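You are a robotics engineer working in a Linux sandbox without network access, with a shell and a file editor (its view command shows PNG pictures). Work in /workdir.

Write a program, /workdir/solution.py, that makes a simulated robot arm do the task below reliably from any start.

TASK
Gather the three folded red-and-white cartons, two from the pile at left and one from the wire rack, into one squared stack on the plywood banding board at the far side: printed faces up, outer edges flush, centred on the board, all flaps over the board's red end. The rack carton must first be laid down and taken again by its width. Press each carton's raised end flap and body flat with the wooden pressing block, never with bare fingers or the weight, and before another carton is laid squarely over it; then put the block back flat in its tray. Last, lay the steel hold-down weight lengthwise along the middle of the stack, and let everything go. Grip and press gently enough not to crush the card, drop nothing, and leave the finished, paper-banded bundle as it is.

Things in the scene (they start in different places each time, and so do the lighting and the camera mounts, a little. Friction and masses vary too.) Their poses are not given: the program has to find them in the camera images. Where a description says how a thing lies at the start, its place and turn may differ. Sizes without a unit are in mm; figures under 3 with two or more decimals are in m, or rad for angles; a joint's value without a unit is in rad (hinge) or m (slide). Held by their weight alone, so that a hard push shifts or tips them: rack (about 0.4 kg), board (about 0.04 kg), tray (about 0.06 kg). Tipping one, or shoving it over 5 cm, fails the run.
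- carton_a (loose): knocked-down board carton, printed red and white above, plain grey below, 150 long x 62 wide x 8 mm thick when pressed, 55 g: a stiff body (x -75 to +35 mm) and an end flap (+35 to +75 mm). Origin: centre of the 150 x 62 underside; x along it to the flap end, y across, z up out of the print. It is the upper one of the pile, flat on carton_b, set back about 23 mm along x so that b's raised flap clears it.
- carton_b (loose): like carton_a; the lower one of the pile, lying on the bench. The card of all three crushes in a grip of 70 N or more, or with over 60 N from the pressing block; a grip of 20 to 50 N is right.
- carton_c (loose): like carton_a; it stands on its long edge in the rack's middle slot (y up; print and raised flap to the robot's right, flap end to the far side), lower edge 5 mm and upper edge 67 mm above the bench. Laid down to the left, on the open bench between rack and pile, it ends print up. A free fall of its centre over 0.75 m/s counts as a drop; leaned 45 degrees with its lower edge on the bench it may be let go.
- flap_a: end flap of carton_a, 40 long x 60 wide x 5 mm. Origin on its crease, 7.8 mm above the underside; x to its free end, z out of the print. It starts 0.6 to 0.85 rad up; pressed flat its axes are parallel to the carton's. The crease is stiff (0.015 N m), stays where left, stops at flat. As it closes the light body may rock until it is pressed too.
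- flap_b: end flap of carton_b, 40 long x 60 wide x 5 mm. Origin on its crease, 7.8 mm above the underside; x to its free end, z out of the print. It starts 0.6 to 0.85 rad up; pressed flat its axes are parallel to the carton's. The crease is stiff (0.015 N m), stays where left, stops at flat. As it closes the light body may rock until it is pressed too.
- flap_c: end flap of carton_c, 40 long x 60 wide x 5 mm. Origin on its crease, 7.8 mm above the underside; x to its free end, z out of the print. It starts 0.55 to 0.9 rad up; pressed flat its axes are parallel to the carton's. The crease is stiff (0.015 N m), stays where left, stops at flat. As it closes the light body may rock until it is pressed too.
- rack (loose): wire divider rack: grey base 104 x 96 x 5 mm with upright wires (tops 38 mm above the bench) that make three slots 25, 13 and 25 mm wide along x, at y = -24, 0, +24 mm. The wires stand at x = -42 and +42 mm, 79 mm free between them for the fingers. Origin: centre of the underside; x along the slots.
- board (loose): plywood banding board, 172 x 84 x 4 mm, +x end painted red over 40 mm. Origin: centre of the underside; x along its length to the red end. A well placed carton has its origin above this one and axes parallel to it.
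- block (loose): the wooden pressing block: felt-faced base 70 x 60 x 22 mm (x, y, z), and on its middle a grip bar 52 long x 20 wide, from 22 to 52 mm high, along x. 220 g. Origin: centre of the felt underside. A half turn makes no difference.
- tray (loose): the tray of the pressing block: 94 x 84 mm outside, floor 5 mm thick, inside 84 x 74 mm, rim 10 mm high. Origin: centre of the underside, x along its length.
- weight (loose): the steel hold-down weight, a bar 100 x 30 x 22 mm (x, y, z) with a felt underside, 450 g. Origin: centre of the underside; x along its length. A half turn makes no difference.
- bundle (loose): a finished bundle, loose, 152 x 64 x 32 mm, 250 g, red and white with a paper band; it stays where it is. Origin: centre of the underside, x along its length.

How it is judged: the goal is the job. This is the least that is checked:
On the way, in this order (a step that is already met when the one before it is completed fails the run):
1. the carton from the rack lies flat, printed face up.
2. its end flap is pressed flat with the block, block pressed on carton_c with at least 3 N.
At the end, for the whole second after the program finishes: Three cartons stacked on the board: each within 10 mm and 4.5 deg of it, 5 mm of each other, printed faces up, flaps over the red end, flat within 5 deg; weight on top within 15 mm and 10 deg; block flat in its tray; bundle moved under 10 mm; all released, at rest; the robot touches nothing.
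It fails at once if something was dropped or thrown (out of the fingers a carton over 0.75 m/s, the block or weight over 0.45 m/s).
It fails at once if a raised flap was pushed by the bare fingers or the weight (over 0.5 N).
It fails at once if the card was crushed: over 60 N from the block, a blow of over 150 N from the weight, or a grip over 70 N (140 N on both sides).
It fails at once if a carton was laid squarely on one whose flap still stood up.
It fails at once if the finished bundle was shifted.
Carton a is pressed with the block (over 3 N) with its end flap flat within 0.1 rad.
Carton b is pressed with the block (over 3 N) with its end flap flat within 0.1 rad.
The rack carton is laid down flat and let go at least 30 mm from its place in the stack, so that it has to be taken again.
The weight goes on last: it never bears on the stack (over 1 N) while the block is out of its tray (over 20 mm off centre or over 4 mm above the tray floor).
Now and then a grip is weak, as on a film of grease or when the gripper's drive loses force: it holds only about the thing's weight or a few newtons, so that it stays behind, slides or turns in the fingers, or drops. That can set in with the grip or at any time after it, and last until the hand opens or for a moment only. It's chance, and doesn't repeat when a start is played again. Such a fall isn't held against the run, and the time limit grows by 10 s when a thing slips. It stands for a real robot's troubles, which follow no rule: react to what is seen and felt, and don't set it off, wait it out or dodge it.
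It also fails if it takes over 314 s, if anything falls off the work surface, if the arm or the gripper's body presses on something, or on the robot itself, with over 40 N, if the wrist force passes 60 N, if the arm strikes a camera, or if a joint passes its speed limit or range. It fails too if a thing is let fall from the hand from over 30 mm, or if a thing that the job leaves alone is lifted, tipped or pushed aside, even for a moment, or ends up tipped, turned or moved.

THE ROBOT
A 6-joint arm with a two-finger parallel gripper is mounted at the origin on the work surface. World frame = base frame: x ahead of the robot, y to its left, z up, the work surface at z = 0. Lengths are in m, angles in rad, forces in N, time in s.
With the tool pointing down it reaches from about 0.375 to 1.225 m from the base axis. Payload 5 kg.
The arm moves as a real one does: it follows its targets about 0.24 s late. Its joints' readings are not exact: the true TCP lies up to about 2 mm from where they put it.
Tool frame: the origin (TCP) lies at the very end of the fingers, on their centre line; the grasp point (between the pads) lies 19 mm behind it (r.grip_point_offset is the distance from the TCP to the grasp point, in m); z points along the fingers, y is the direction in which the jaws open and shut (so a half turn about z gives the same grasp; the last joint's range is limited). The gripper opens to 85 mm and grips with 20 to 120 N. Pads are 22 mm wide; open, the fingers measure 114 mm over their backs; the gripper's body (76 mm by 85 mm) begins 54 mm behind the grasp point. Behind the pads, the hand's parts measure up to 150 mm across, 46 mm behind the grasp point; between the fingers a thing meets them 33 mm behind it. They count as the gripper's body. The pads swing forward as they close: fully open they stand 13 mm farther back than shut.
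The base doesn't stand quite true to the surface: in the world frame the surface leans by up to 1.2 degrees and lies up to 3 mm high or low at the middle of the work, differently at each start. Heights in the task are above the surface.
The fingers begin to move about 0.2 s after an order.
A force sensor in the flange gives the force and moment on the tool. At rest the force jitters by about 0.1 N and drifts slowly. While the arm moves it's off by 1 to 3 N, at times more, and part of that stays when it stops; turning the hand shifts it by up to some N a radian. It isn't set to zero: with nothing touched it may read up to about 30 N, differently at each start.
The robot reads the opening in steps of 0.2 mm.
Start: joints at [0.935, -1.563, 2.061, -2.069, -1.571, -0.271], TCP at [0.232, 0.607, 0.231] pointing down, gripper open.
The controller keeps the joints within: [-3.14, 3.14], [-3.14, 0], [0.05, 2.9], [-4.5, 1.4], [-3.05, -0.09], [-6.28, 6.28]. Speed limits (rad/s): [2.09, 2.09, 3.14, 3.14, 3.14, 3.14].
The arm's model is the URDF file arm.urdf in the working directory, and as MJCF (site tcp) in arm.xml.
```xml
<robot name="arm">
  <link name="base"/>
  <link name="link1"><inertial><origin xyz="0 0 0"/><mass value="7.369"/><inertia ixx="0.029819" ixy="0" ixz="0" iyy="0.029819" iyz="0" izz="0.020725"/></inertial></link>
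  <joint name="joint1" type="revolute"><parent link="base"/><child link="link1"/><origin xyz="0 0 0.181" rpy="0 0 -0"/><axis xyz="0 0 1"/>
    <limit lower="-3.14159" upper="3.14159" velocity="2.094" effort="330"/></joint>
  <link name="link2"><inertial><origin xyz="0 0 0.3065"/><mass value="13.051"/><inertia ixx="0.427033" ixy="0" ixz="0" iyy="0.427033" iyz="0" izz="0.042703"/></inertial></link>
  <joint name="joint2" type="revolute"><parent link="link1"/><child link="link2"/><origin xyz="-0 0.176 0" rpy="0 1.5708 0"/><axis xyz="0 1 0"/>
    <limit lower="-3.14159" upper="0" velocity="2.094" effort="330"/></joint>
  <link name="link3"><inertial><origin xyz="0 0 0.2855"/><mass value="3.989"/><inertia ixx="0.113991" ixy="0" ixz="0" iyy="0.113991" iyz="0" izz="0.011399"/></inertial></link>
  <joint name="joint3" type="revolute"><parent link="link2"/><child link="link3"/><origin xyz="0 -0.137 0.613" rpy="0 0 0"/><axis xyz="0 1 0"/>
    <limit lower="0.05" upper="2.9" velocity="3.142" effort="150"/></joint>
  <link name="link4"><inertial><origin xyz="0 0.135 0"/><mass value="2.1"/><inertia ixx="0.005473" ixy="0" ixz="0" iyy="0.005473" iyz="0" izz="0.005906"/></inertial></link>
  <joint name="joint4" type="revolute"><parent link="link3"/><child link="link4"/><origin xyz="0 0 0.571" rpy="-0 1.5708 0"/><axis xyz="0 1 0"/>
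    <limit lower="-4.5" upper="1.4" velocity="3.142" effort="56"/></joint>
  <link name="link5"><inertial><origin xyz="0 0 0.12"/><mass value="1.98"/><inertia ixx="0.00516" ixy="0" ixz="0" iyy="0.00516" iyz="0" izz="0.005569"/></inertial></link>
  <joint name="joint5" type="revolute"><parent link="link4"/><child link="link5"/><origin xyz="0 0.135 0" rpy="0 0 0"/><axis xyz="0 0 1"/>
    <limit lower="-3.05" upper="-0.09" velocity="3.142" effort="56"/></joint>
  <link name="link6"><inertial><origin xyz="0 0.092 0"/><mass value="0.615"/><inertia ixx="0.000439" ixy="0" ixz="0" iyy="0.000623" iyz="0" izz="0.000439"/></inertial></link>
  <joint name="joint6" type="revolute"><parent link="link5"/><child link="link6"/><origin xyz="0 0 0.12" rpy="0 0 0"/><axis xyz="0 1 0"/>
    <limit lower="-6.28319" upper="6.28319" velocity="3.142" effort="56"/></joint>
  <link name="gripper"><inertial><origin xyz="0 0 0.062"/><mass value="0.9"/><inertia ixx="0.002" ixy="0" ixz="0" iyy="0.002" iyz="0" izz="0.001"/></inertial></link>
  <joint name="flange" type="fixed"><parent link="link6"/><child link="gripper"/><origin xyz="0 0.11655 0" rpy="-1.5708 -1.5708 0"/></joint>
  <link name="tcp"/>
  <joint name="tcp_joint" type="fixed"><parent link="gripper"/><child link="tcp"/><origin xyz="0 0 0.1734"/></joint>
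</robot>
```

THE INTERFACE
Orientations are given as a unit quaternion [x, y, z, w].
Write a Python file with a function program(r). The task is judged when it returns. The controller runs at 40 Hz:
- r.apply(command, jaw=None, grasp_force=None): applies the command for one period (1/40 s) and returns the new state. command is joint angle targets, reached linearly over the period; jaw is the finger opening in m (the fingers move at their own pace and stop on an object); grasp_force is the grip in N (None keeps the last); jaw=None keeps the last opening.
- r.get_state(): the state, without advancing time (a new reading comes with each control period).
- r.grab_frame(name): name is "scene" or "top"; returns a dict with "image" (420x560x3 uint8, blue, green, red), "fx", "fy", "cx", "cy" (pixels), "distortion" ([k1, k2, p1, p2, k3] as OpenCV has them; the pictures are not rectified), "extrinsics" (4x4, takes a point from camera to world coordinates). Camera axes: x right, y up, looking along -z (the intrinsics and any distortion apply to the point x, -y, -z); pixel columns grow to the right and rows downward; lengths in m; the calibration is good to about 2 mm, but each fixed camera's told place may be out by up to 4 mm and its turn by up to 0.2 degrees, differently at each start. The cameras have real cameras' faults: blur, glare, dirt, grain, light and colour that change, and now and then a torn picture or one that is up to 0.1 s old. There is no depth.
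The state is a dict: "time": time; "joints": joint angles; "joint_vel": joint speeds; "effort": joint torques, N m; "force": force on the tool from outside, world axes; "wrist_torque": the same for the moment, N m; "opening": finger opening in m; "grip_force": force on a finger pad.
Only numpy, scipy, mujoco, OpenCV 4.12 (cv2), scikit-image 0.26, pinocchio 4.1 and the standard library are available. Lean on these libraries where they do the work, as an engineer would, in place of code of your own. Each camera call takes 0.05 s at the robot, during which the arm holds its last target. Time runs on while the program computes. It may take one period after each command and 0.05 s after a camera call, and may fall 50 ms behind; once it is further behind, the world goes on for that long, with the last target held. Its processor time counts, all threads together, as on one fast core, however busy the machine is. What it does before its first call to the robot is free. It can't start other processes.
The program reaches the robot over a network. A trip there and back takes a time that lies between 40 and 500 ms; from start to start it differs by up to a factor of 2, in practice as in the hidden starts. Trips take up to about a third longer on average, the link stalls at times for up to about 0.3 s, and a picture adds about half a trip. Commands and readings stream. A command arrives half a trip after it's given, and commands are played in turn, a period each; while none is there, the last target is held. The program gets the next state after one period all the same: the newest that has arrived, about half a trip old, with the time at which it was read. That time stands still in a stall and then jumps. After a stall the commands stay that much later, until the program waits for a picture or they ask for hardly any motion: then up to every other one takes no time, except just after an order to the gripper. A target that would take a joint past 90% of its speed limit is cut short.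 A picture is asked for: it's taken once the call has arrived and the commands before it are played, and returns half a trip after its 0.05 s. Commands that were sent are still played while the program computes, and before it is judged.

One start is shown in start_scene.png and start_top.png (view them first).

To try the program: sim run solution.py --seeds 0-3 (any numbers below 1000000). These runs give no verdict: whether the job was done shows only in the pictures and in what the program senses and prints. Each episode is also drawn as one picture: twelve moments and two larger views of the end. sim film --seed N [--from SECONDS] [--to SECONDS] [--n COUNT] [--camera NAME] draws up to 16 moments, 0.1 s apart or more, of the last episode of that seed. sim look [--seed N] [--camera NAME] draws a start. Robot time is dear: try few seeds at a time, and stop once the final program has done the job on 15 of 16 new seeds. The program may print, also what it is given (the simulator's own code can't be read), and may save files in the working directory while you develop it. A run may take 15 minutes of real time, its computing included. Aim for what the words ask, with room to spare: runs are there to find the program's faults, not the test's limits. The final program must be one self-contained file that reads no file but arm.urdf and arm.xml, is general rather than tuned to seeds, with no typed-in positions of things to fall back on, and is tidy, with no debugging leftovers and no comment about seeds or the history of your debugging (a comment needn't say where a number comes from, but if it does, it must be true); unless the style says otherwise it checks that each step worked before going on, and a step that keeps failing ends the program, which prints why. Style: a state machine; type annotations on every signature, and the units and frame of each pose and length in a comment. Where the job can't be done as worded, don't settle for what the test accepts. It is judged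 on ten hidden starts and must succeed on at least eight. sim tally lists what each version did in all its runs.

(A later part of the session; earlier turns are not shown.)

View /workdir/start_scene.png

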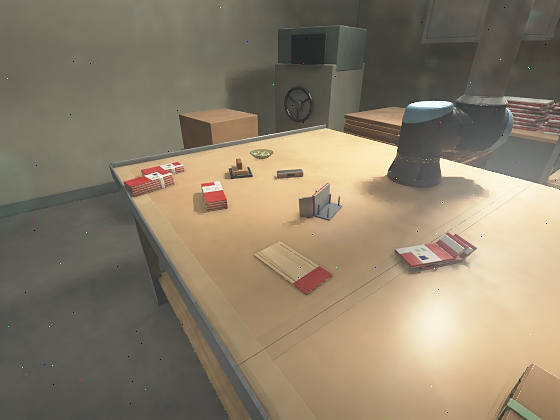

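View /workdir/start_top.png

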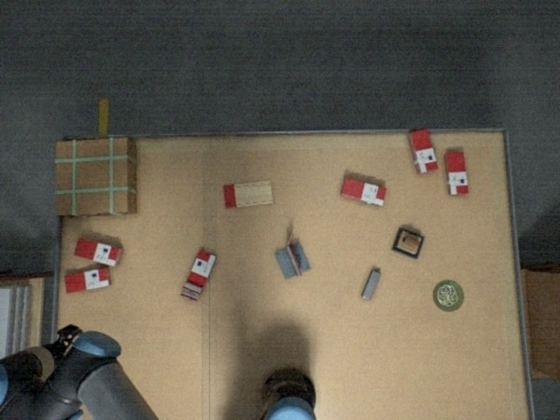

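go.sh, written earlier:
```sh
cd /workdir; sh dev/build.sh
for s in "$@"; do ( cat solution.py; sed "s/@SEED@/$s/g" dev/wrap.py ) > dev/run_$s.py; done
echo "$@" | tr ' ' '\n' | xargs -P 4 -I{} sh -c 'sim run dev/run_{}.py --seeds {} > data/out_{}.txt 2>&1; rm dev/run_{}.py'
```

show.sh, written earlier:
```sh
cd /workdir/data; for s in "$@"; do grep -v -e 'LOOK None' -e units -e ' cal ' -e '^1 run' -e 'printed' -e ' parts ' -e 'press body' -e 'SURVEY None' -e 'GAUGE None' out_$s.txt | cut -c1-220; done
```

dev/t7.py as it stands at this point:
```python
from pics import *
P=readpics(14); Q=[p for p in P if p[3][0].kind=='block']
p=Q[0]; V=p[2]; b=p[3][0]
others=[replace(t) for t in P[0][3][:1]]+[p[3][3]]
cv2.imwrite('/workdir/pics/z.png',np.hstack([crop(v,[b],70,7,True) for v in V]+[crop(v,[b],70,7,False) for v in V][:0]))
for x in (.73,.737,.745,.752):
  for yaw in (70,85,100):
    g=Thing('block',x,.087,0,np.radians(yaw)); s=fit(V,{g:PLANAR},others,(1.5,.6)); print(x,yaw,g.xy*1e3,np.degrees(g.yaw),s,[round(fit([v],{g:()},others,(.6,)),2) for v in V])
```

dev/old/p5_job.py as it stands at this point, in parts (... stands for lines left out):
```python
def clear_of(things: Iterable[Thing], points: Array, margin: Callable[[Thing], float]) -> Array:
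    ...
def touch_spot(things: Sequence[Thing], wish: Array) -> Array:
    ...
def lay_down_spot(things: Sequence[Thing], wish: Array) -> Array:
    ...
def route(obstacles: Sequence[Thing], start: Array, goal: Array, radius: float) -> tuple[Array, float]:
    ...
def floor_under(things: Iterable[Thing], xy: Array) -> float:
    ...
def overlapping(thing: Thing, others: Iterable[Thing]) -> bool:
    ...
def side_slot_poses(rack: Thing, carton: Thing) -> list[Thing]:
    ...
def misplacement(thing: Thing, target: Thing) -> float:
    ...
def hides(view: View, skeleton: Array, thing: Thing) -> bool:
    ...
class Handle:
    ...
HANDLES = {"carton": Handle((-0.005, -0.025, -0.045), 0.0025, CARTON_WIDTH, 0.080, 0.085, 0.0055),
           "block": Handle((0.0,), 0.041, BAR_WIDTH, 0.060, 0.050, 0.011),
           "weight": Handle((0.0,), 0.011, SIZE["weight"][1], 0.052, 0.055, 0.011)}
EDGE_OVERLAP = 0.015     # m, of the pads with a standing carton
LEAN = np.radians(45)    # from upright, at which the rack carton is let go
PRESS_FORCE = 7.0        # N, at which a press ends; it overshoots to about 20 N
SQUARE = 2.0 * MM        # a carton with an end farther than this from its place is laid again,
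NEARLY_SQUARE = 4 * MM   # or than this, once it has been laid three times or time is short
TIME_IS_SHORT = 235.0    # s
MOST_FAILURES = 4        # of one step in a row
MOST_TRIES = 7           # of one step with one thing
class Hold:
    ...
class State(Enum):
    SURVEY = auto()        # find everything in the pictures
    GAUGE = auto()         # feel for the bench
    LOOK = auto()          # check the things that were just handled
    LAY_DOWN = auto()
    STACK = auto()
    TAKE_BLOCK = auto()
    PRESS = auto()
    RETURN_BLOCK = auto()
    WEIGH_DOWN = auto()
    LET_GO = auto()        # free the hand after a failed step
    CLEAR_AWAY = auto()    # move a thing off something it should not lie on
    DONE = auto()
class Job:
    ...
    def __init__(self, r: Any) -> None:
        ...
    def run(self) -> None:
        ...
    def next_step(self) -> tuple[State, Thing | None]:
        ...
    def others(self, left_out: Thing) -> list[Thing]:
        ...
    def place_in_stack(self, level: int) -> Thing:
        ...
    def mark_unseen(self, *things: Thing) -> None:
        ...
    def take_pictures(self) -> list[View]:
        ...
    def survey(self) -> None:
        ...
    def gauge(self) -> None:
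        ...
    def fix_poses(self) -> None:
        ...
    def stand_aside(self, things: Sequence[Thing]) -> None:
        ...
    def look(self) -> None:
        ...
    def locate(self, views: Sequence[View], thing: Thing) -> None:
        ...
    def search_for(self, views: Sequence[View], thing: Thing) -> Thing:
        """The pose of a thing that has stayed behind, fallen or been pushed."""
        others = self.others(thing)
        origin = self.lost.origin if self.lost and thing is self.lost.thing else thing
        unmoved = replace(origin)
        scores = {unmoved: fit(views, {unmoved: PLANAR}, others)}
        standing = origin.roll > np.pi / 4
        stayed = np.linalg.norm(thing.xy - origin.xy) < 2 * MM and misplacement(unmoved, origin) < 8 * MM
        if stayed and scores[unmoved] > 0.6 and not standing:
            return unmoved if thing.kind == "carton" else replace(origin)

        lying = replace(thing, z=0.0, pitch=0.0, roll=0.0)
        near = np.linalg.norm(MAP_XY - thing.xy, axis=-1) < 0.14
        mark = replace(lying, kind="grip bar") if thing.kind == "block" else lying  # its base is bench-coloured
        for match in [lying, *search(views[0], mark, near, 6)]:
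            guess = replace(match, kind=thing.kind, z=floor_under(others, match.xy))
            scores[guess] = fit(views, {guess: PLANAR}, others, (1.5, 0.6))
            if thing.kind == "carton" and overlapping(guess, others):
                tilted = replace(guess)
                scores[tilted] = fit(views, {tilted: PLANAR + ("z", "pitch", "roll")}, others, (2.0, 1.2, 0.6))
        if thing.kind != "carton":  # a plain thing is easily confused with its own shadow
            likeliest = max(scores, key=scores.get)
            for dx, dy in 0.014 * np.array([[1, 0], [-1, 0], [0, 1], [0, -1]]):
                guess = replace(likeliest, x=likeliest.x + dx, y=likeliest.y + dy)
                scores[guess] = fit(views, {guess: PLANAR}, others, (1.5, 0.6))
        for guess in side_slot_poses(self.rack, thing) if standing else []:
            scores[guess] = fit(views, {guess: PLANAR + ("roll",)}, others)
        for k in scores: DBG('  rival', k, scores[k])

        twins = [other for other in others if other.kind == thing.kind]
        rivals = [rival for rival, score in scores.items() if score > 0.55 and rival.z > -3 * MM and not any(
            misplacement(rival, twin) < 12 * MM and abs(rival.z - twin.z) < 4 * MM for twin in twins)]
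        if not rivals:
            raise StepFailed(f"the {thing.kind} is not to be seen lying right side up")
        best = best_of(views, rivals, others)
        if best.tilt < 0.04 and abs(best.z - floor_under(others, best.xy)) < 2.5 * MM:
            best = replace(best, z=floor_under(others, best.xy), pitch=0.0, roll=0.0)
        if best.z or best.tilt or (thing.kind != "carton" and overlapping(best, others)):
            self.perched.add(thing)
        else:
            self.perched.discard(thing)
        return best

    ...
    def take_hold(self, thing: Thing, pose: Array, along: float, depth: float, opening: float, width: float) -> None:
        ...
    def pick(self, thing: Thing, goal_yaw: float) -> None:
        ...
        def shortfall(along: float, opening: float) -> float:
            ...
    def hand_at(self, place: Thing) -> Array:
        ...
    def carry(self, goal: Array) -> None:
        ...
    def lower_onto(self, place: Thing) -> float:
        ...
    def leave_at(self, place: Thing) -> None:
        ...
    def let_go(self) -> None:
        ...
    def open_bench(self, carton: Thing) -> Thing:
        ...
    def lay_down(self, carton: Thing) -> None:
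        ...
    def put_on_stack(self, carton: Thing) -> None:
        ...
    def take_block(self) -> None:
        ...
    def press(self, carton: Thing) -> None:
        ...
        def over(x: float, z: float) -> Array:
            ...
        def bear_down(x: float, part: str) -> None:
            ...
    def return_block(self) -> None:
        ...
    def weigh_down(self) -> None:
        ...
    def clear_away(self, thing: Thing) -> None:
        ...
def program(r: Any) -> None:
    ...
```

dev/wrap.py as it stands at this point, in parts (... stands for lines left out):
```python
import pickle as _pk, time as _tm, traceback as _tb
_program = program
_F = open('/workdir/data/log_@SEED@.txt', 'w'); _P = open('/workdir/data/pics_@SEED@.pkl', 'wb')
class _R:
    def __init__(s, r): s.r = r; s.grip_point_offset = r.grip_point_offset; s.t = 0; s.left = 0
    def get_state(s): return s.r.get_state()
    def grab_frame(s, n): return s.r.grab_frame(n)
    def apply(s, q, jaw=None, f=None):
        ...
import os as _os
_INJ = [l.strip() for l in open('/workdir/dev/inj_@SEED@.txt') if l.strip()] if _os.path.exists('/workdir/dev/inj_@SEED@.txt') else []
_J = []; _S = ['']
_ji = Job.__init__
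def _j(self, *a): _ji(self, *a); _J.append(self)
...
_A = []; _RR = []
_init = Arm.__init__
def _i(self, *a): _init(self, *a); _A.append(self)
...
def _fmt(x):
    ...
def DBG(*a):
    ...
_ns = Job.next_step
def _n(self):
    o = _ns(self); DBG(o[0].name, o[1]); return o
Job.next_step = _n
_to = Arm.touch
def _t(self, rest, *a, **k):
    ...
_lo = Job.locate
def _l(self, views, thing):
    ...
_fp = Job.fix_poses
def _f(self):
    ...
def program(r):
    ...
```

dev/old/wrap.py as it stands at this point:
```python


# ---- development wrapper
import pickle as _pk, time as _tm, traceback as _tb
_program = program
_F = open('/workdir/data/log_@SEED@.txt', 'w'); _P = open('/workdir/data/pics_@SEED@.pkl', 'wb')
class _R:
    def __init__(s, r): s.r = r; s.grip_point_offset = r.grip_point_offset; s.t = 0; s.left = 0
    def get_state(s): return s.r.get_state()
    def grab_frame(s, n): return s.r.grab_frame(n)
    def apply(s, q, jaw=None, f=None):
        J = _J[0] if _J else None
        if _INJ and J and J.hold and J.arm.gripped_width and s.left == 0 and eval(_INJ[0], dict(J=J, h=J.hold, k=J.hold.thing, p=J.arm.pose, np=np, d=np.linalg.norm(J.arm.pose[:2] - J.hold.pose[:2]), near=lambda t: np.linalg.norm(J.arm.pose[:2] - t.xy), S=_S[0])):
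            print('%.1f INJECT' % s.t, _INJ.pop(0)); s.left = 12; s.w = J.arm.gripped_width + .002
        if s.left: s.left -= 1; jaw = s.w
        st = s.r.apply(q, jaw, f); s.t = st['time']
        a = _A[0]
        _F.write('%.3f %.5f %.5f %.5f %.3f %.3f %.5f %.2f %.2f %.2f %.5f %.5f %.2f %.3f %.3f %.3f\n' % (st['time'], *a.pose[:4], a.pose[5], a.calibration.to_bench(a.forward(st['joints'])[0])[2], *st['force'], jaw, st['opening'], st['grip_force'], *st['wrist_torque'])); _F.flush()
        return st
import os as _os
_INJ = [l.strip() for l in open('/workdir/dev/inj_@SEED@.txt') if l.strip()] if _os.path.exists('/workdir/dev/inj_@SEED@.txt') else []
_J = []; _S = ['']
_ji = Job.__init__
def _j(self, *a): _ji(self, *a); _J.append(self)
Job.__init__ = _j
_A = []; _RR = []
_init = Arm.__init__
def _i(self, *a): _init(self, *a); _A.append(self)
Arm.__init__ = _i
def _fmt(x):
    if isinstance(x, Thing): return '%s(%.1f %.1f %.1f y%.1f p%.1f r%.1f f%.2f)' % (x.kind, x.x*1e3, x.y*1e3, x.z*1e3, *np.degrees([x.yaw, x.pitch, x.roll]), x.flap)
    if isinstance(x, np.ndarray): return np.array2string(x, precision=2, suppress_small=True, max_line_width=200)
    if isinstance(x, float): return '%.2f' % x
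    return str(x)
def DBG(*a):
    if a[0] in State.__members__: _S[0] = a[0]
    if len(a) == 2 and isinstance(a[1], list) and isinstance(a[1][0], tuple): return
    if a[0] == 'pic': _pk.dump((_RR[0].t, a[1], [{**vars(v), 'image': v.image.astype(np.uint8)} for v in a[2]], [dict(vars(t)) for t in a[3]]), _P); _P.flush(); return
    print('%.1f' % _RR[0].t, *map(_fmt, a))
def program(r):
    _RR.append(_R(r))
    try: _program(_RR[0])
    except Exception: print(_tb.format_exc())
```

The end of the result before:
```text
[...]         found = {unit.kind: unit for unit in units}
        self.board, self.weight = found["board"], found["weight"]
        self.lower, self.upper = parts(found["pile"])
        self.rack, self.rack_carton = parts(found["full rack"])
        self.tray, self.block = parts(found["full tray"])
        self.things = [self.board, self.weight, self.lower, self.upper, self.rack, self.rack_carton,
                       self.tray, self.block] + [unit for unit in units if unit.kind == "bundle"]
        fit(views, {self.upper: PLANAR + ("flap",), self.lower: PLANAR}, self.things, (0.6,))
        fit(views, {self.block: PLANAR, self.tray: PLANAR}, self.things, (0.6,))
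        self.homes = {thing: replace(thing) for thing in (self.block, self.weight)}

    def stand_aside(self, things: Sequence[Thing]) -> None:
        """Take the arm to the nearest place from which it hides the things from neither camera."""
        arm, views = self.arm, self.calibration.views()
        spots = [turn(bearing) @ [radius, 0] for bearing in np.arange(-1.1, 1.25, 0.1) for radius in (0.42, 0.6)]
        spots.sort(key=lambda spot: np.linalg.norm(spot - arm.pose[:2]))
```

```bash
cd /workdir; cat > dev/fin.sh <<'E'
cd /workdir
echo "$@" | tr ' ' '\n' | xargs -P 4 -I{} sh -c 'sim run solution.py --seeds {} > data/fin_{}.txt 2>&1'
for s in "$@"; do cat data/fin_$s.txt; done
E
md5sum solution.py; sh dev/fin.sh 100 101 102 103
```

```text
f8163ce5b102c6ea8c28e8ba74aa7458  solution.py
seed 100: ran (223.86 s, 2.8 s of it while the program computed)
  peaks (forces smoothed over 0.04 s; joint_speed as a share of its limit): {'wrist_N': 31.89, 'joint_speed': 0.71}
  printed:
    Done: the cartons were seen within 1.5 mm of the board's middle and 1.5 mm of each other, the weight within 1.9 mm of the middle.
seed 100 drawn, picture: /workdir/pics/film_89_100.png
1 run
seed 101: ran (219.5 s, 2.93 s of it while the program computed)
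  peaks (forces smoothed over 0.04 s; joint_speed as a share of its limit): {'wrist_N': 32.95, 'joint_speed': 0.73}
  printed:
    Done: the cartons were seen within 1.3 mm of the board's middle and 0.8 mm of each other, the weight within 2.4 mm of the middle.
seed 101 drawn, picture: /workdir/pics/film_90_101.png
1 run
seed 102: ran (213.09 s, 2.58 s of it while the program computed)
  peaks (forces smoothed over 0.04 s; joint_speed as a share of its limit): {'wrist_N': 28.68, 'joint_speed': 0.64}
  printed:
    WEIGH_DOWN at 186 s: the grip went weak
    LET_GO at 186 s: the thing slipped out of the fingers
    Done: the cartons were seen within 0.9 mm of the board's middle and 0.7 mm of each other, the weight within 2.0 mm of the middle.
seed 102 drawn, picture: /workdir/pics/film_91_102.png
1 run
seed 103: ran (217.31 s, 5.61 s of it while the program computed)
  peaks (forces smoothed over 0.04 s; joint_speed as a share of its limit): {'wrist_N': 29.36, 'joint_speed': 0.75}
  printed:
    LAY_DOWN at 35 s: the grip went weak
    Done: the cartons were seen within 1.3 mm of the board's middle and 1.0 mm of each other, the weight within 0.6 mm of the middle.
seed 103 drawn, picture: /workdir/pics/film_92_103.png
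1 run
```

View /workdir/pics/film_89_100.png

```bash
cd /workdir; sim tally | tail -12; cat > dev/ends.py <<'E'
import cv2,sys,glob,numpy as np
R=[]
for s in sys.argv[1:]:
    f=max(glob.glob(f'/workdir/pics/film_*_{s}.png'),key=lambda p:int(p.split('_')[1])); im=cv2.imread(f)[675:]
    cv2.putText(im,s,(540,40),0,1,(0,255,255),2); R.append(im)
cv2.imwrite('/workdir/pics/ends.png',np.vstack(R))
E
python dev/ends.py 101 102 103
```

View /workdir/pics/ends.png

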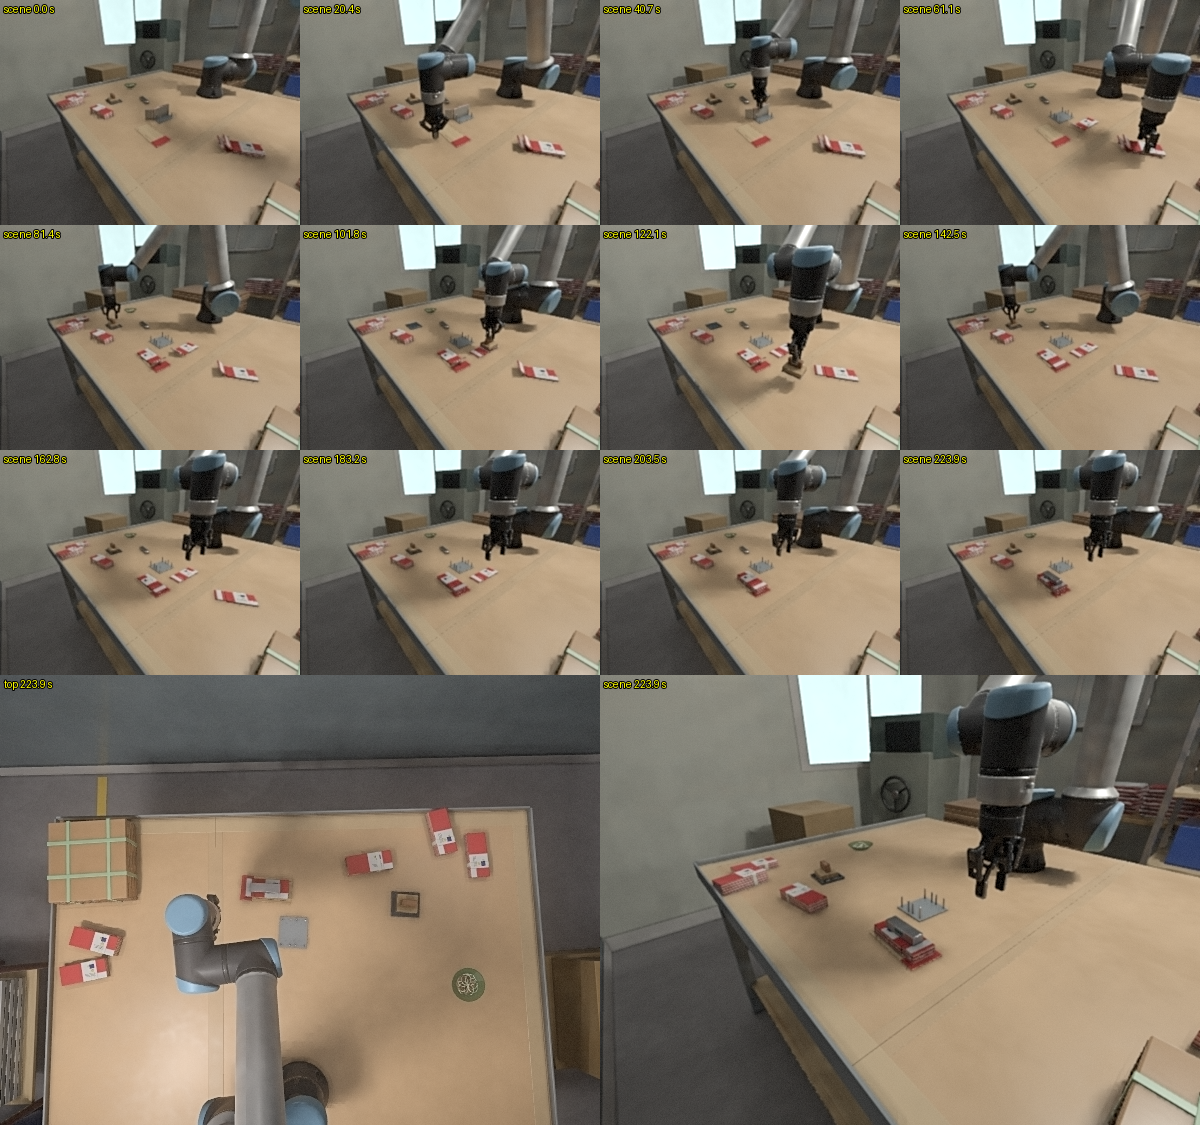

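```text
version 35, dev/run_16.py: 1 runs, on seeds 16; peak wrist force 30 N, highest fall 17 mm, largest shift of a thing to be left alone 0 mm
version 36, dev/run_15.py: 1 runs, on seeds 15; peak wrist force 31 N, highest fall 23 mm, largest shift of a thing to be left alone 0 mm
version 37, dev/run_17.py: 1 runs, on seeds 17; peak wrist force 28 N, highest fall 24 mm, largest shift of a thing to be left alone 0 mm
version 38, dev/run_13.py: 1 runs, on seeds 13; peak wrist force 34 N, highest fall 22 mm, largest shift of a thing to be left alone 1 mm
version 39, dev/run_19.py: 1 runs, on seeds 19; peak wrist force 99 N, highest fall 20 mm, largest shift of a thing to be left alone 1 mm
version 40, dev/run_16.py: 1 runs, on seeds 16; peak wrist force 31 N, highest fall 26 mm, largest shift of a thing to be left alone 0 mm
version 41, dev/run_18.py: 1 runs, on seeds 18; peak wrist force 35 N, highest fall 24 mm, largest shift of a thing to be left alone 1 mm
version 42, dev/run_20.py: 1 runs, on seeds 20; peak wrist force 33 N, highest fall 17 mm, largest shift of a thing to be left alone 0 mm
version 43, dev/run_18.py: 1 runs, on seeds 18; peak wrist force 32 N, highest fall 5 mm, largest shift of a thing to be left alone 1 mm
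version 44, dev/run_19.py: 1 runs, on seeds 19; peak wrist force 36 N, highest fall 21 mm, largest shift of a thing to be left alone 1 mm
version 45, dev/run_20.py: 1 runs, on seeds 20; peak wrist force 33 N, highest fall 4 mm, largest shift of a thing to be left alone 0 mm
version 46, solution.py as it stands: 4 runs, on seeds 100-103; peak wrist force 33 N, highest fall 5 mm, largest shift of a thing to be left alone 6 mm
```

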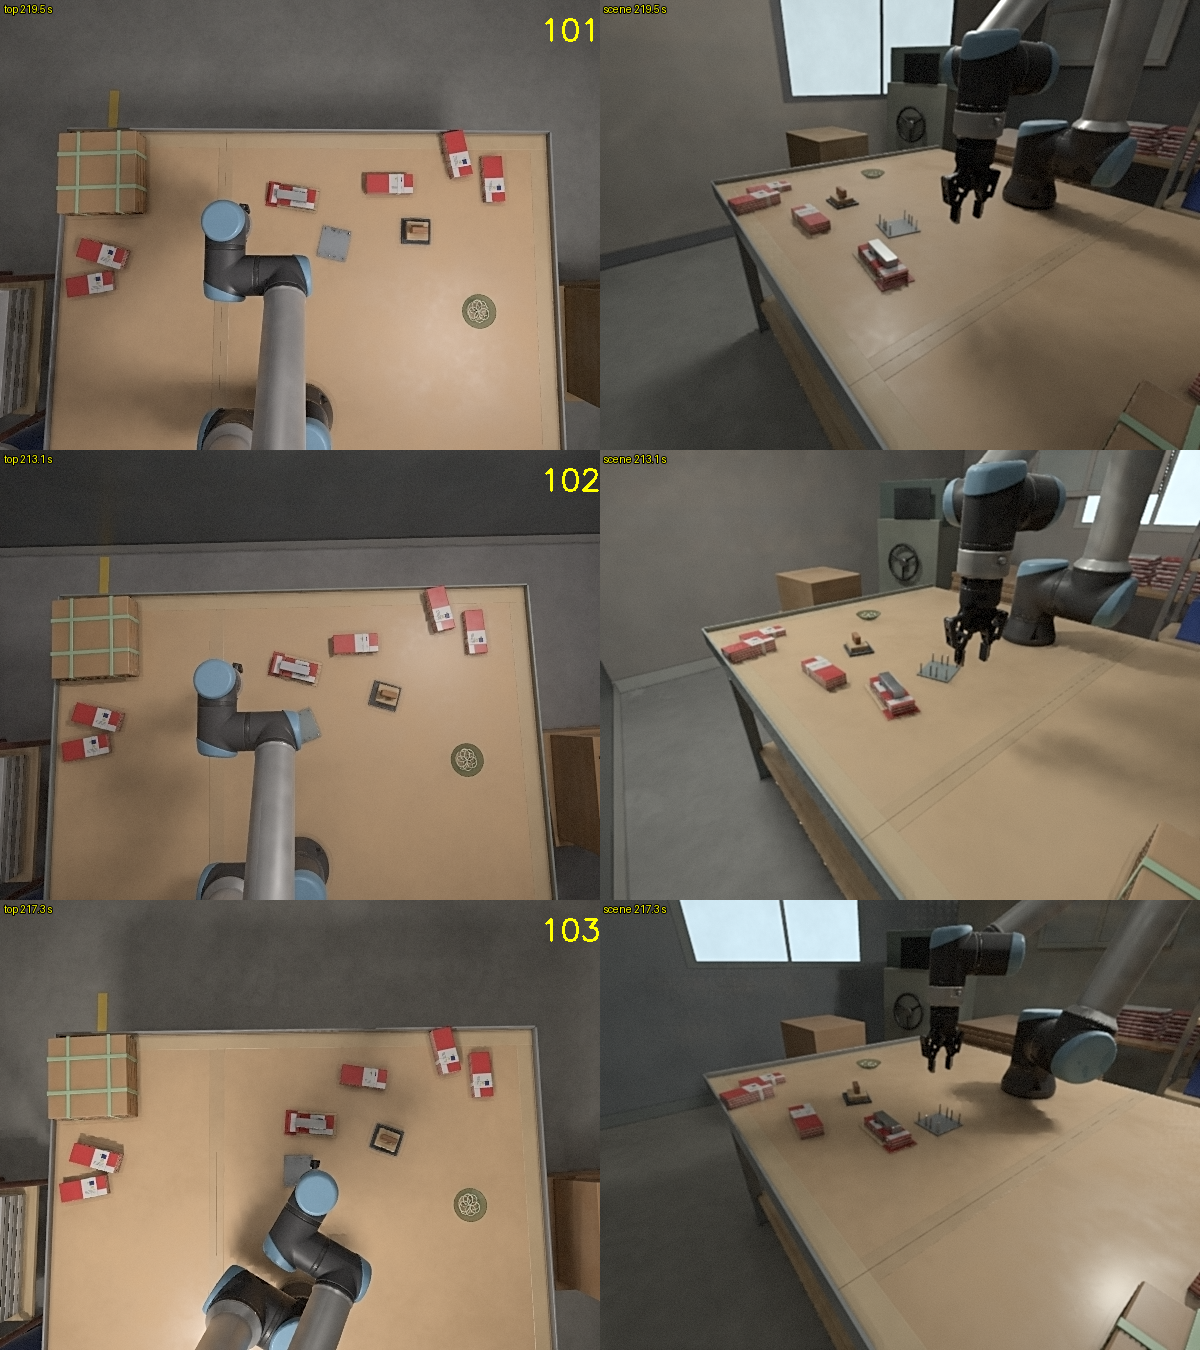

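```bash
cd /workdir; sim tally --help 2>&1 | head; sim tally | awk -F'left alone ' '{print $2}' | tr '\n' ' '; for s in 100 101 102 103; do sim film --seed $s --n 2 --camera top; done
```

```text
usage: sim tally [-h] [program]

positional arguments:
  program

options:
  -h, --help  show this help message and exit
 0 mm 0 mm 0 mm 1 mm 1 mm 0 mm 1 mm 0 mm 1 mm 1 mm 0 mm 6 mm picture: /workdir/pics/part_2_100.png
picture: /workdir/pics/part_3_101.png
picture: /workdir/pics/part_4_102.png
picture: /workdir/pics/part_5_103.png
```

```bash
cd /workdir; sim tally | cut -c1-200 | sed -n 1,36p | awk -F'peak wrist' '{print $2}' | cut -c1-110; python - <<'E'
import cv2,numpy as np
R=[]
for i,s in zip((2,3,4,5),(100,101,102,103)):
    im=cv2.imread(f'pics/part_{i}_{s}.png'); print(im.shape); R.append(im)
cv2.imwrite('pics/z.png',np.vstack(R))
E
```

View /workdir/pics/z.png

```text

 force 30 N, highest fall 17 mm, largest shift of a thing to be left alone 0 mm
 force 31 N, highest fall 23 mm, largest shift of a thing to be left alone 0 mm
 force 28 N, highest fall 24 mm, largest shift of a thing to be left alone 0 mm
 force 34 N, highest fall 22 mm, largest shift of a thing to be left alone 1 mm
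 force 99 N, highest fall 20 mm, largest shift of a thing to be left alone 1 mm
 force 31 N, highest fall 26 mm, largest shift of a thing to be left alone 0 mm
 force 35 N, highest fall 24 mm, largest shift of a thing to be left alone 1 mm
 force 33 N, highest fall 17 mm, largest shift of a thing to be left alone 0 mm
 force 32 N, highest fall 5 mm, largest shift of a thing to be left alone 1 mm
 force 36 N, highest fall 21 mm, largest shift of a thing to be left alone 1 mm
 force 33 N, highest fall 4 mm, largest shift of a thing to be left alone 0 mm
 force 33 N, highest fall 5 mm, largest shift of a thing to be left alone 6 mm
(450, 1200, 3)
(450, 1200, 3)
(450, 1200, 3)
(450, 1200, 3)
```

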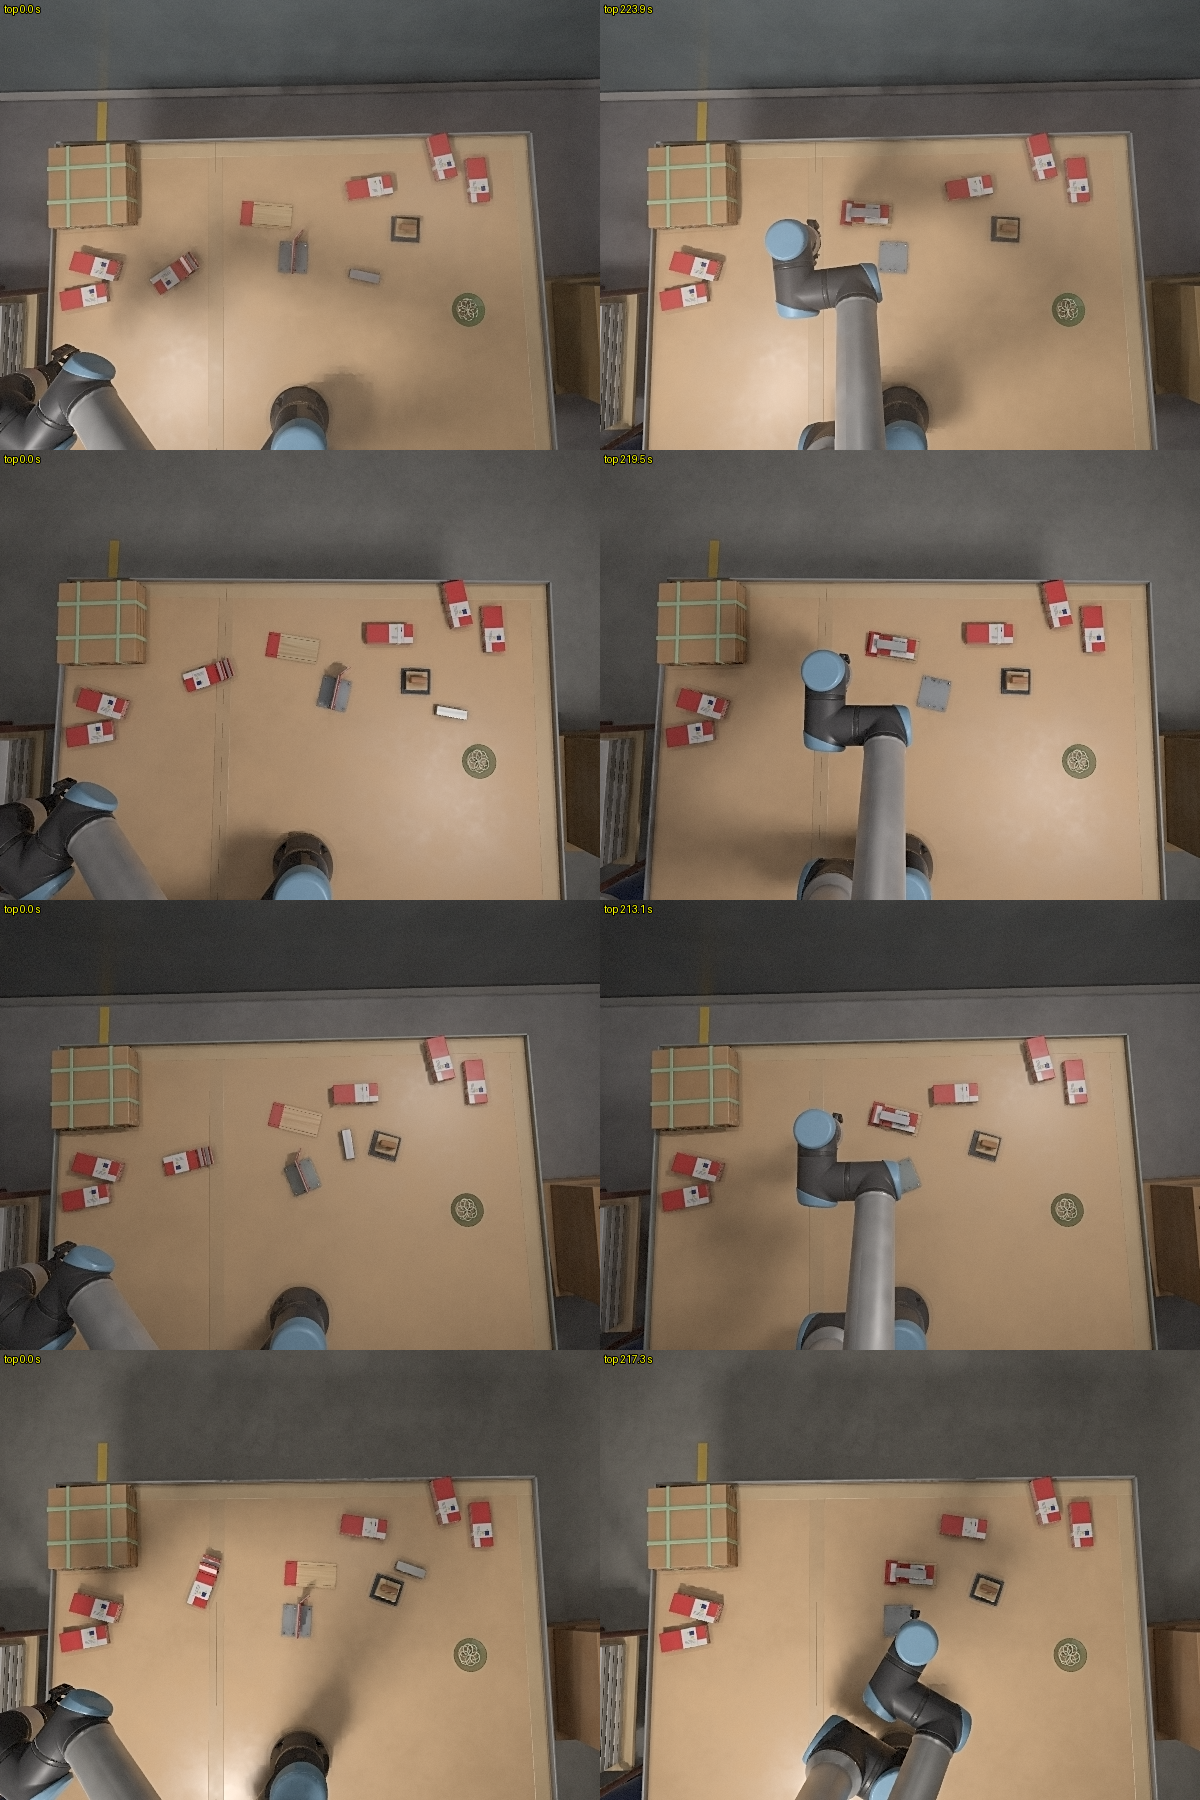

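```bash
cd /workdir; python - <<'E'
import cv2,numpy as np
R=[]
for i,s in zip((2,3,4,5),(100,101,102,103)):
    im=cv2.imread(f'pics/part_{i}_{s}.png').astype(float); a,b=im[:,:600],im[:,600:]
    a/=a[150:310,230:450].mean(); b/=b[150:310,230:450].mean()
    R.append(cv2.resize(np.clip(128+200*(b-a),0,255).astype(np.uint8)[150:310,230:450],None,fx=3.5,fy=3.5,interpolation=cv2.INTER_CUBIC))
cv2.imwrite('pics/z.png',np.vstack([np.hstack(R[:2]),np.hstack(R[2:])]))
E
sim film --seed 103 --from 33 --to 58 --n 16 --camera scene
```

View /workdir/pics/z.png

```text
picture: /workdir/pics/part_6_103.png
```

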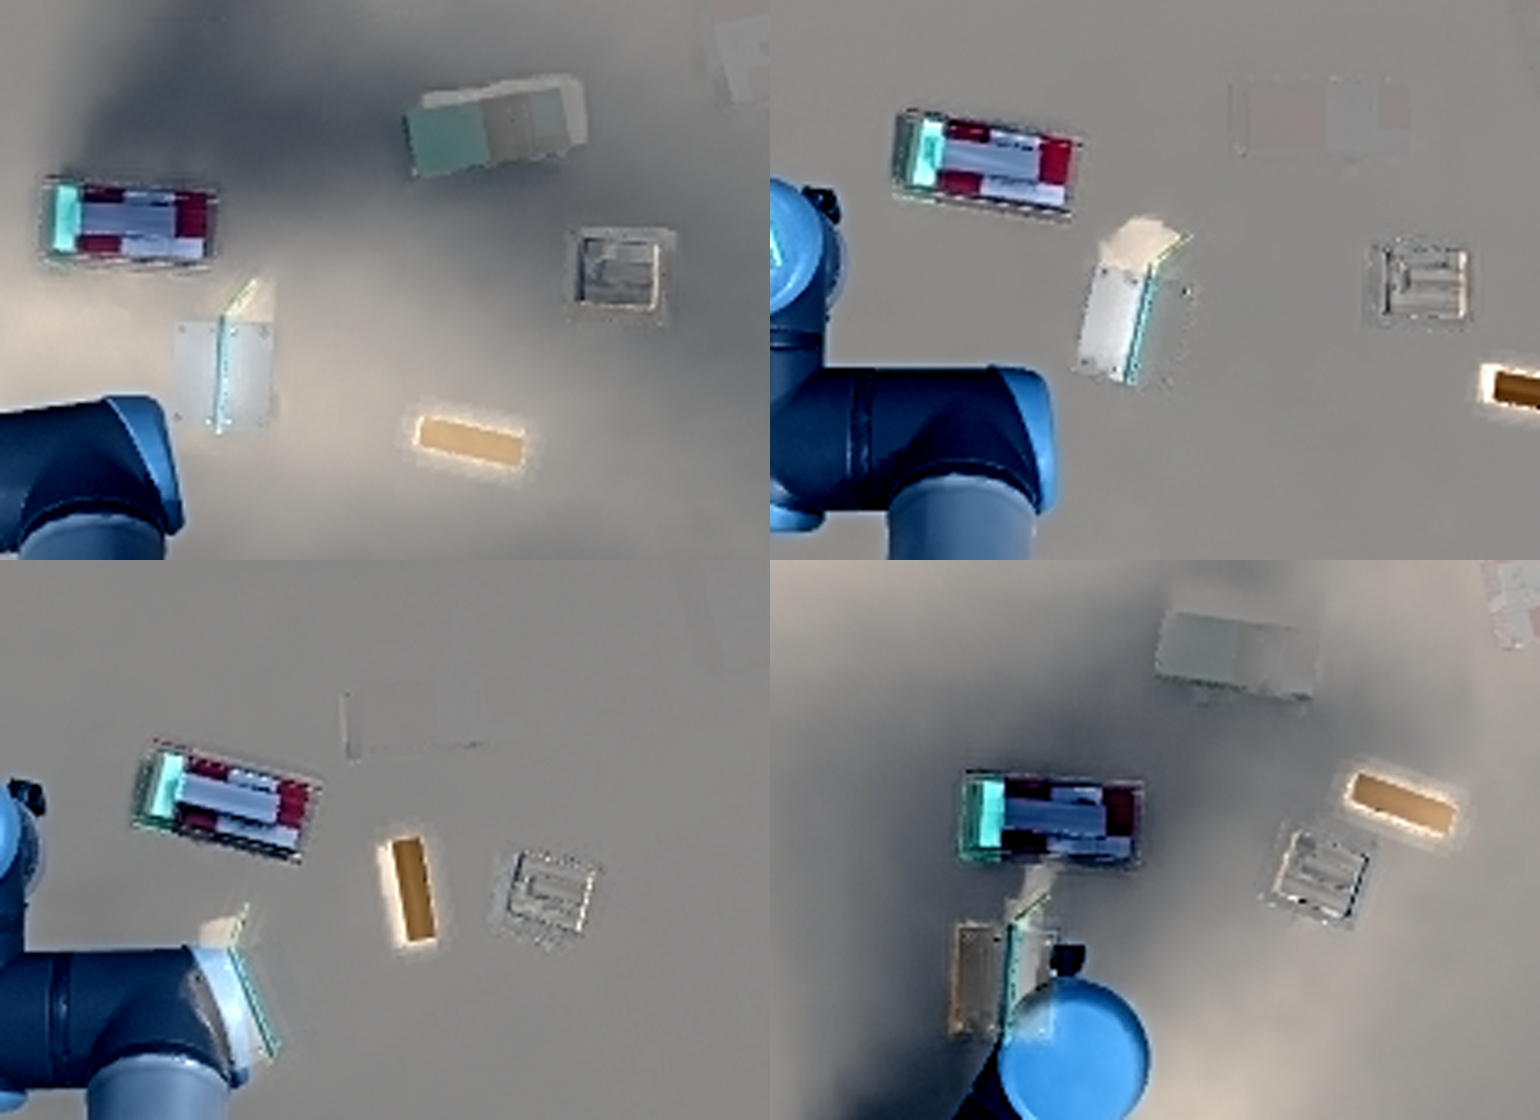

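```bash
cd /workdir; for t in "0 41" "41 70"; do set -- $t; sim film --seed 103 --from $1 --to $2 --n 2 --camera scene; done; python - <<'E'
import cv2,numpy as np
R=[]
for i in (7,8):
    im=cv2.imread(f'pics/part_{i}_103.png')
    for k in (0,600): R.append(cv2.resize(im[170:250,k+290:k+390],None,fx=7,fy=7,interpolation=cv2.INTER_CUBIC))
for r in R:
    for x in range(0,700,100): cv2.line(r,(x,0),(x,560),(0,255,0),1)
    for x in range(0,560,100): cv2.line(r,(0,x),(700,x),(0,255,0),1)
cv2.imwrite('pics/z.png',np.vstack([np.hstack(R[:2]),np.hstack(R[2:])]))
E
```

View /workdir/pics/z.png

```text
picture: /workdir/pics/part_7_103.png
picture: /workdir/pics/part_8_103.png
```

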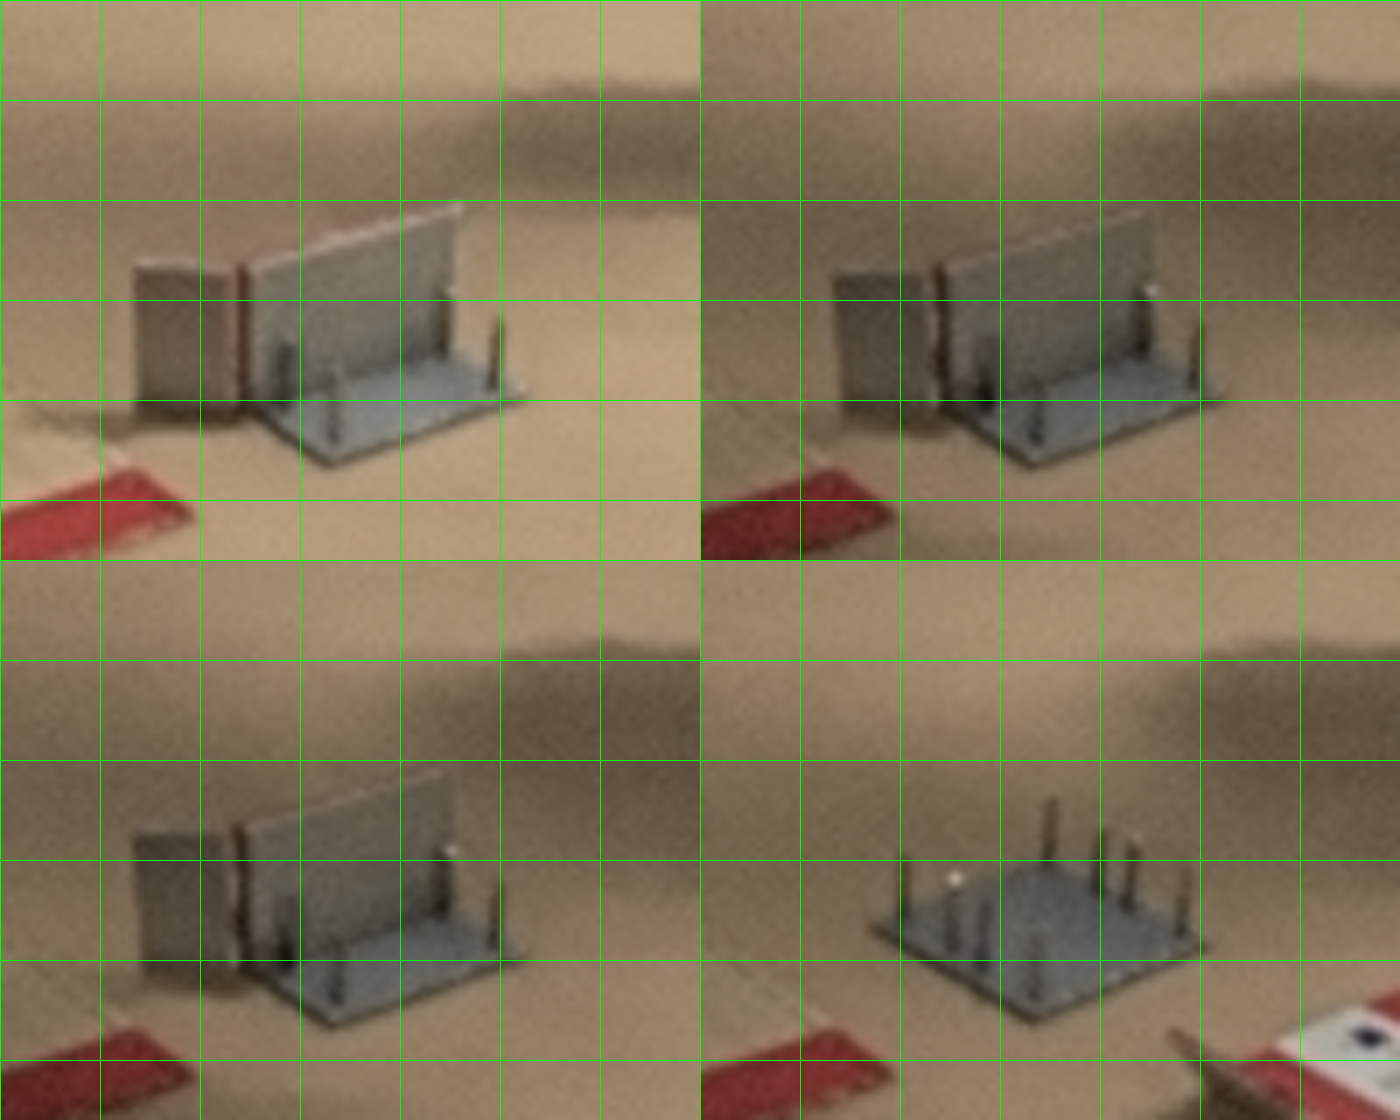

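```bash
cd /workdir/dev; python - <<'E'
p='p5_job.py'; s=open(p).read()
def rep(a,b):
    global s
    assert s.count(a)==1,a
    s=s.replace(a,b)
rep('''        best = best_of(views, rivals, others)
''','''        best = best_of(views, rivals, others)
        in_slot = parts(replace(self.rack, kind="full rack", flap=thing.flap))[1]
        if best.roll > np.pi / 4 and np.all(np.abs(best.offset_from(in_slot)) < [0.03, 0.011]):
            self.perched.discard(thing)
            return in_slot  # the narrow middle slot tells where it stands better than the pictures do
''')
open(p,'w').write(s)
w=open('wrap.py').read()
w=w.replace("    o = _ns(self); DBG(o[0].name, o[1]); return o","    o = _ns(self); DBG(o[0].name, o[1])\n    if o[0].name == 'STACK' and _os.path.exists('/workdir/dev/short'): raise GiveUp('short test')\n    return o")
w=w.replace("def program(r):","_bo = best_of\ndef best_of(*a):\n    b = _bo(*a); DBG('  best', b, 'of', len(a[1])); return b\ndef program(r):")
open('wrap.py','w').write(w)
E
touch short; for s in 103 21 22 23; do echo "S=='LAY_DOWN' and p[2]>0.053" > inj_$s.txt; done; echo "S=='LAY_DOWN' and p[2]>0.09" > inj_23.txt
sh go.sh 103 21 22 23; sh show.sh 103 21 22 23; cd ..; sim tally | tail -4
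```

```text
seed 103: ran (66.55 s, 4.78 s of it while the program computed)
  peaks (forces smoothed over 0.04 s; joint_speed as a share of its limit): {'wrist_N': 28.41, 'joint_speed': 0.68}
    14.1   touch 14.46
    20.9   touch 13.04
    29.4   touch 11.26
    30.5 LAY_DOWN carton(473.0 8.8 36.0 y-2.8 p0.0 r90.0 f0.73)
    34.9 INJECT S=='LAY_DOWN' and p[2]>0.053
    LAY_DOWN at 35 s: the grip went weak
    35.3 LET_GO None
    38.2   touch 12.80
    41.3   best carton(467.8 2.8 34.0 y-1.7 p0.0 r103.1 f0.73) of 12
    41.3   located carton(473.0 8.8 36.0 y-2.8 p0.0 r90.0 f0.73)
    41.3 LAY_DOWN carton(473.0 8.8 36.0 y-2.8 p0.0 r90.0 f0.73)
    58.7   touch -0.44
    63.4   located carton(438.9 149.1 0.0 y-2.0 p0.0 r0.0 f0.80)
    63.4 STACK carton(573.4 311.5 8.0 y-20.3 p0.0 r0.0 f0.76)
    Stopped: short test
seed 103 drawn, picture: /workdir/pics/film_96_103.png
seed 21: ran (99.55 s, 9.72 s of it while the program computed)
  peaks (forces smoothed over 0.04 s; joint_speed as a share of its limit): {'wrist_N': 30.88, 'joint_speed': 0.69}
    17.0   touch 16.67
    24.3   touch 11.01
    31.9   touch 15.97
    33.1 LAY_DOWN carton(580.7 -46.0 36.0 y-11.6 p0.0 r90.0 f0.73)
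    37.8 INJECT S=='LAY_DOWN' and p[2]>0.053
    LAY_DOWN at 38 s: the grip went weak
    38.4 LET_GO None
    41.9   touch 12.77
    45.1   best carton(576.0 -57.8 34.0 y-14.0 p0.0 r67.2 f0.73) of 12
    45.1   located carton(576.0 -57.8 34.0 y-14.0 p0.0 r67.2 f0.73)
    45.1 LAY_DOWN carton(576.0 -57.8 34.0 y-14.0 p0.0 r67.2 f0.73)
    59.8   touch None
    LAY_DOWN at 63 s: no firm grip: 19 N at 11 mm
    62.7 LET_GO None
    66.2   best carton(574.3 -61.8 30.7 y-18.3 p8.6 r65.5 f0.73) of 12
    66.2   located carton(574.3 -61.8 30.7 y-18.3 p8.6 r65.5 f0.73)
    66.2 LAY_DOWN carton(574.3 -61.8 30.7 y-18.3 p8.6 r65.5 f0.73)
    79.9   touch None
    89.2   touch 5.06
    94.2   best carton(663.3 265.8 0.0 y8.7 p0.0 r0.0 f0.73) of 6
    94.2   located carton(663.0 265.8 0.0 y8.8 p0.0 r0.0 f0.70)
    94.2 STACK carton(458.6 221.5 8.0 y33.8 p0.0 r0.0 f0.64)
    Stopped: short test
seed 21 drawn, picture: /workdir/pics/film_95_21.png
seed 22: ran (72.52 s, 5.97 s of it while the program computed)
  peaks (forces smoothed over 0.04 s; joint_speed as a share of its limit): {'wrist_N': 32.26, 'joint_speed': 0.69}
    17.3   touch 16.94
    24.8   touch 14.19
    32.5   touch 12.51
    33.7 LAY_DOWN carton(509.6 -97.8 36.0 y-5.3 p0.0 r90.0 f0.73)
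    38.2 INJECT S=='LAY_DOWN' and p[2]>0.053
    LAY_DOWN at 38 s: the grip went weak
    38.3 LET_GO None
    39.5   touch 2.98
    43.0   best carton(505.2 -102.7 36.0 y-6.8 p0.0 r90.0 f0.73) of 11
    43.0   located carton(509.6 -97.8 36.0 y-5.3 p0.0 r90.0 f0.73)
    43.0 LAY_DOWN carton(509.6 -97.8 36.0 y-5.3 p0.0 r90.0 f0.73)
    63.2   touch -0.38
    68.2   located carton(468.3 48.0 0.0 y-1.5 p0.0 r0.0 f0.70)
    68.2 STACK carton(556.1 256.1 8.0 y-70.5 p0.0 r0.0 f0.60)
    Stopped: short test
seed 22 drawn, picture: /workdir/pics/film_94_22.png
seed 23: ran (112.71 s, 9.78 s of it while the program computed)
  peaks (forces smoothed over 0.04 s; joint_speed as a share of its limit): {'wrist_N': 32.98, 'joint_speed': 0.71}
    12.6   touch 19.15
    19.0   touch 15.20
    28.1   touch 13.33
    29.3 LAY_DOWN carton(568.2 -29.7 36.0 y-28.9 p0.0 r90.0 f0.73)
    34.9 INJECT S=='LAY_DOWN' and p[2]>0.09
    LAY_DOWN at 36 s: the thing slipped out of the fingers
    35.9 LET_GO None
    38.6   best carton(561.1 -41.5 34.0 y-32.5 p0.0 r72.9 f0.73) of 13
    38.6   located carton(561.1 -41.5 34.0 y-32.5 p0.0 r72.9 f0.73)
    38.6 LAY_DOWN carton(561.1 -41.5 34.0 y-32.5 p0.0 r72.9 f0.73)
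    52.2   touch None
    LAY_DOWN at 55 s: no firm grip: 19 N at 12 mm
    55.0 LET_GO None
    58.4   best carton(560.1 -44.7 34.0 y-35.7 p0.0 r72.6 f0.73) of 10
    58.4   located carton(560.1 -44.7 34.0 y-35.7 p0.0 r72.6 f0.73)
    58.4 LAY_DOWN carton(560.1 -44.7 34.0 y-35.7 p0.0 r72.6 f0.73)
    72.3   touch None
    LAY_DOWN at 75 s: no firm grip: 19 N at 11 mm
    75.2 LET_GO None
    78.6   best carton(558.4 -47.9 34.0 y-38.1 p0.0 r72.6 f0.73) of 10
    78.6   located carton(558.4 -47.9 34.0 y-38.1 p0.0 r72.6 f0.73)
    78.6 LAY_DOWN carton(558.4 -47.9 34.0 y-38.1 p0.0 r72.6 f0.73)
    91.8   touch None
    104.0   touch 0.62
    108.9   located carton(440.8 149.7 0.0 y-1.2 p0.0 r0.0 f0.70)
    108.9 STACK carton(612.6 283.1 8.0 y-179.6 p0.0 r0.0 f0.76)
    Stopped: short test
seed 23 drawn, picture: /workdir/pics/film_93_23.png
version 48, dev/run_22.py: 1 runs, on seeds 22; peak wrist force 32 N, highest fall 6 mm, largest shift of a thing to be left alone 0 mm
version 49, dev/run_23.py: 1 runs, on seeds 23; peak wrist force 33 N, highest fall 21 mm, largest shift of a thing to be left alone 19 mm
version 50, dev/run_21.py: 1 runs, on seeds 21; peak wrist force 31 N, highest fall 4 mm, largest shift of a thing to be left alone 19 mm
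The program as it stands hasn't run.
```

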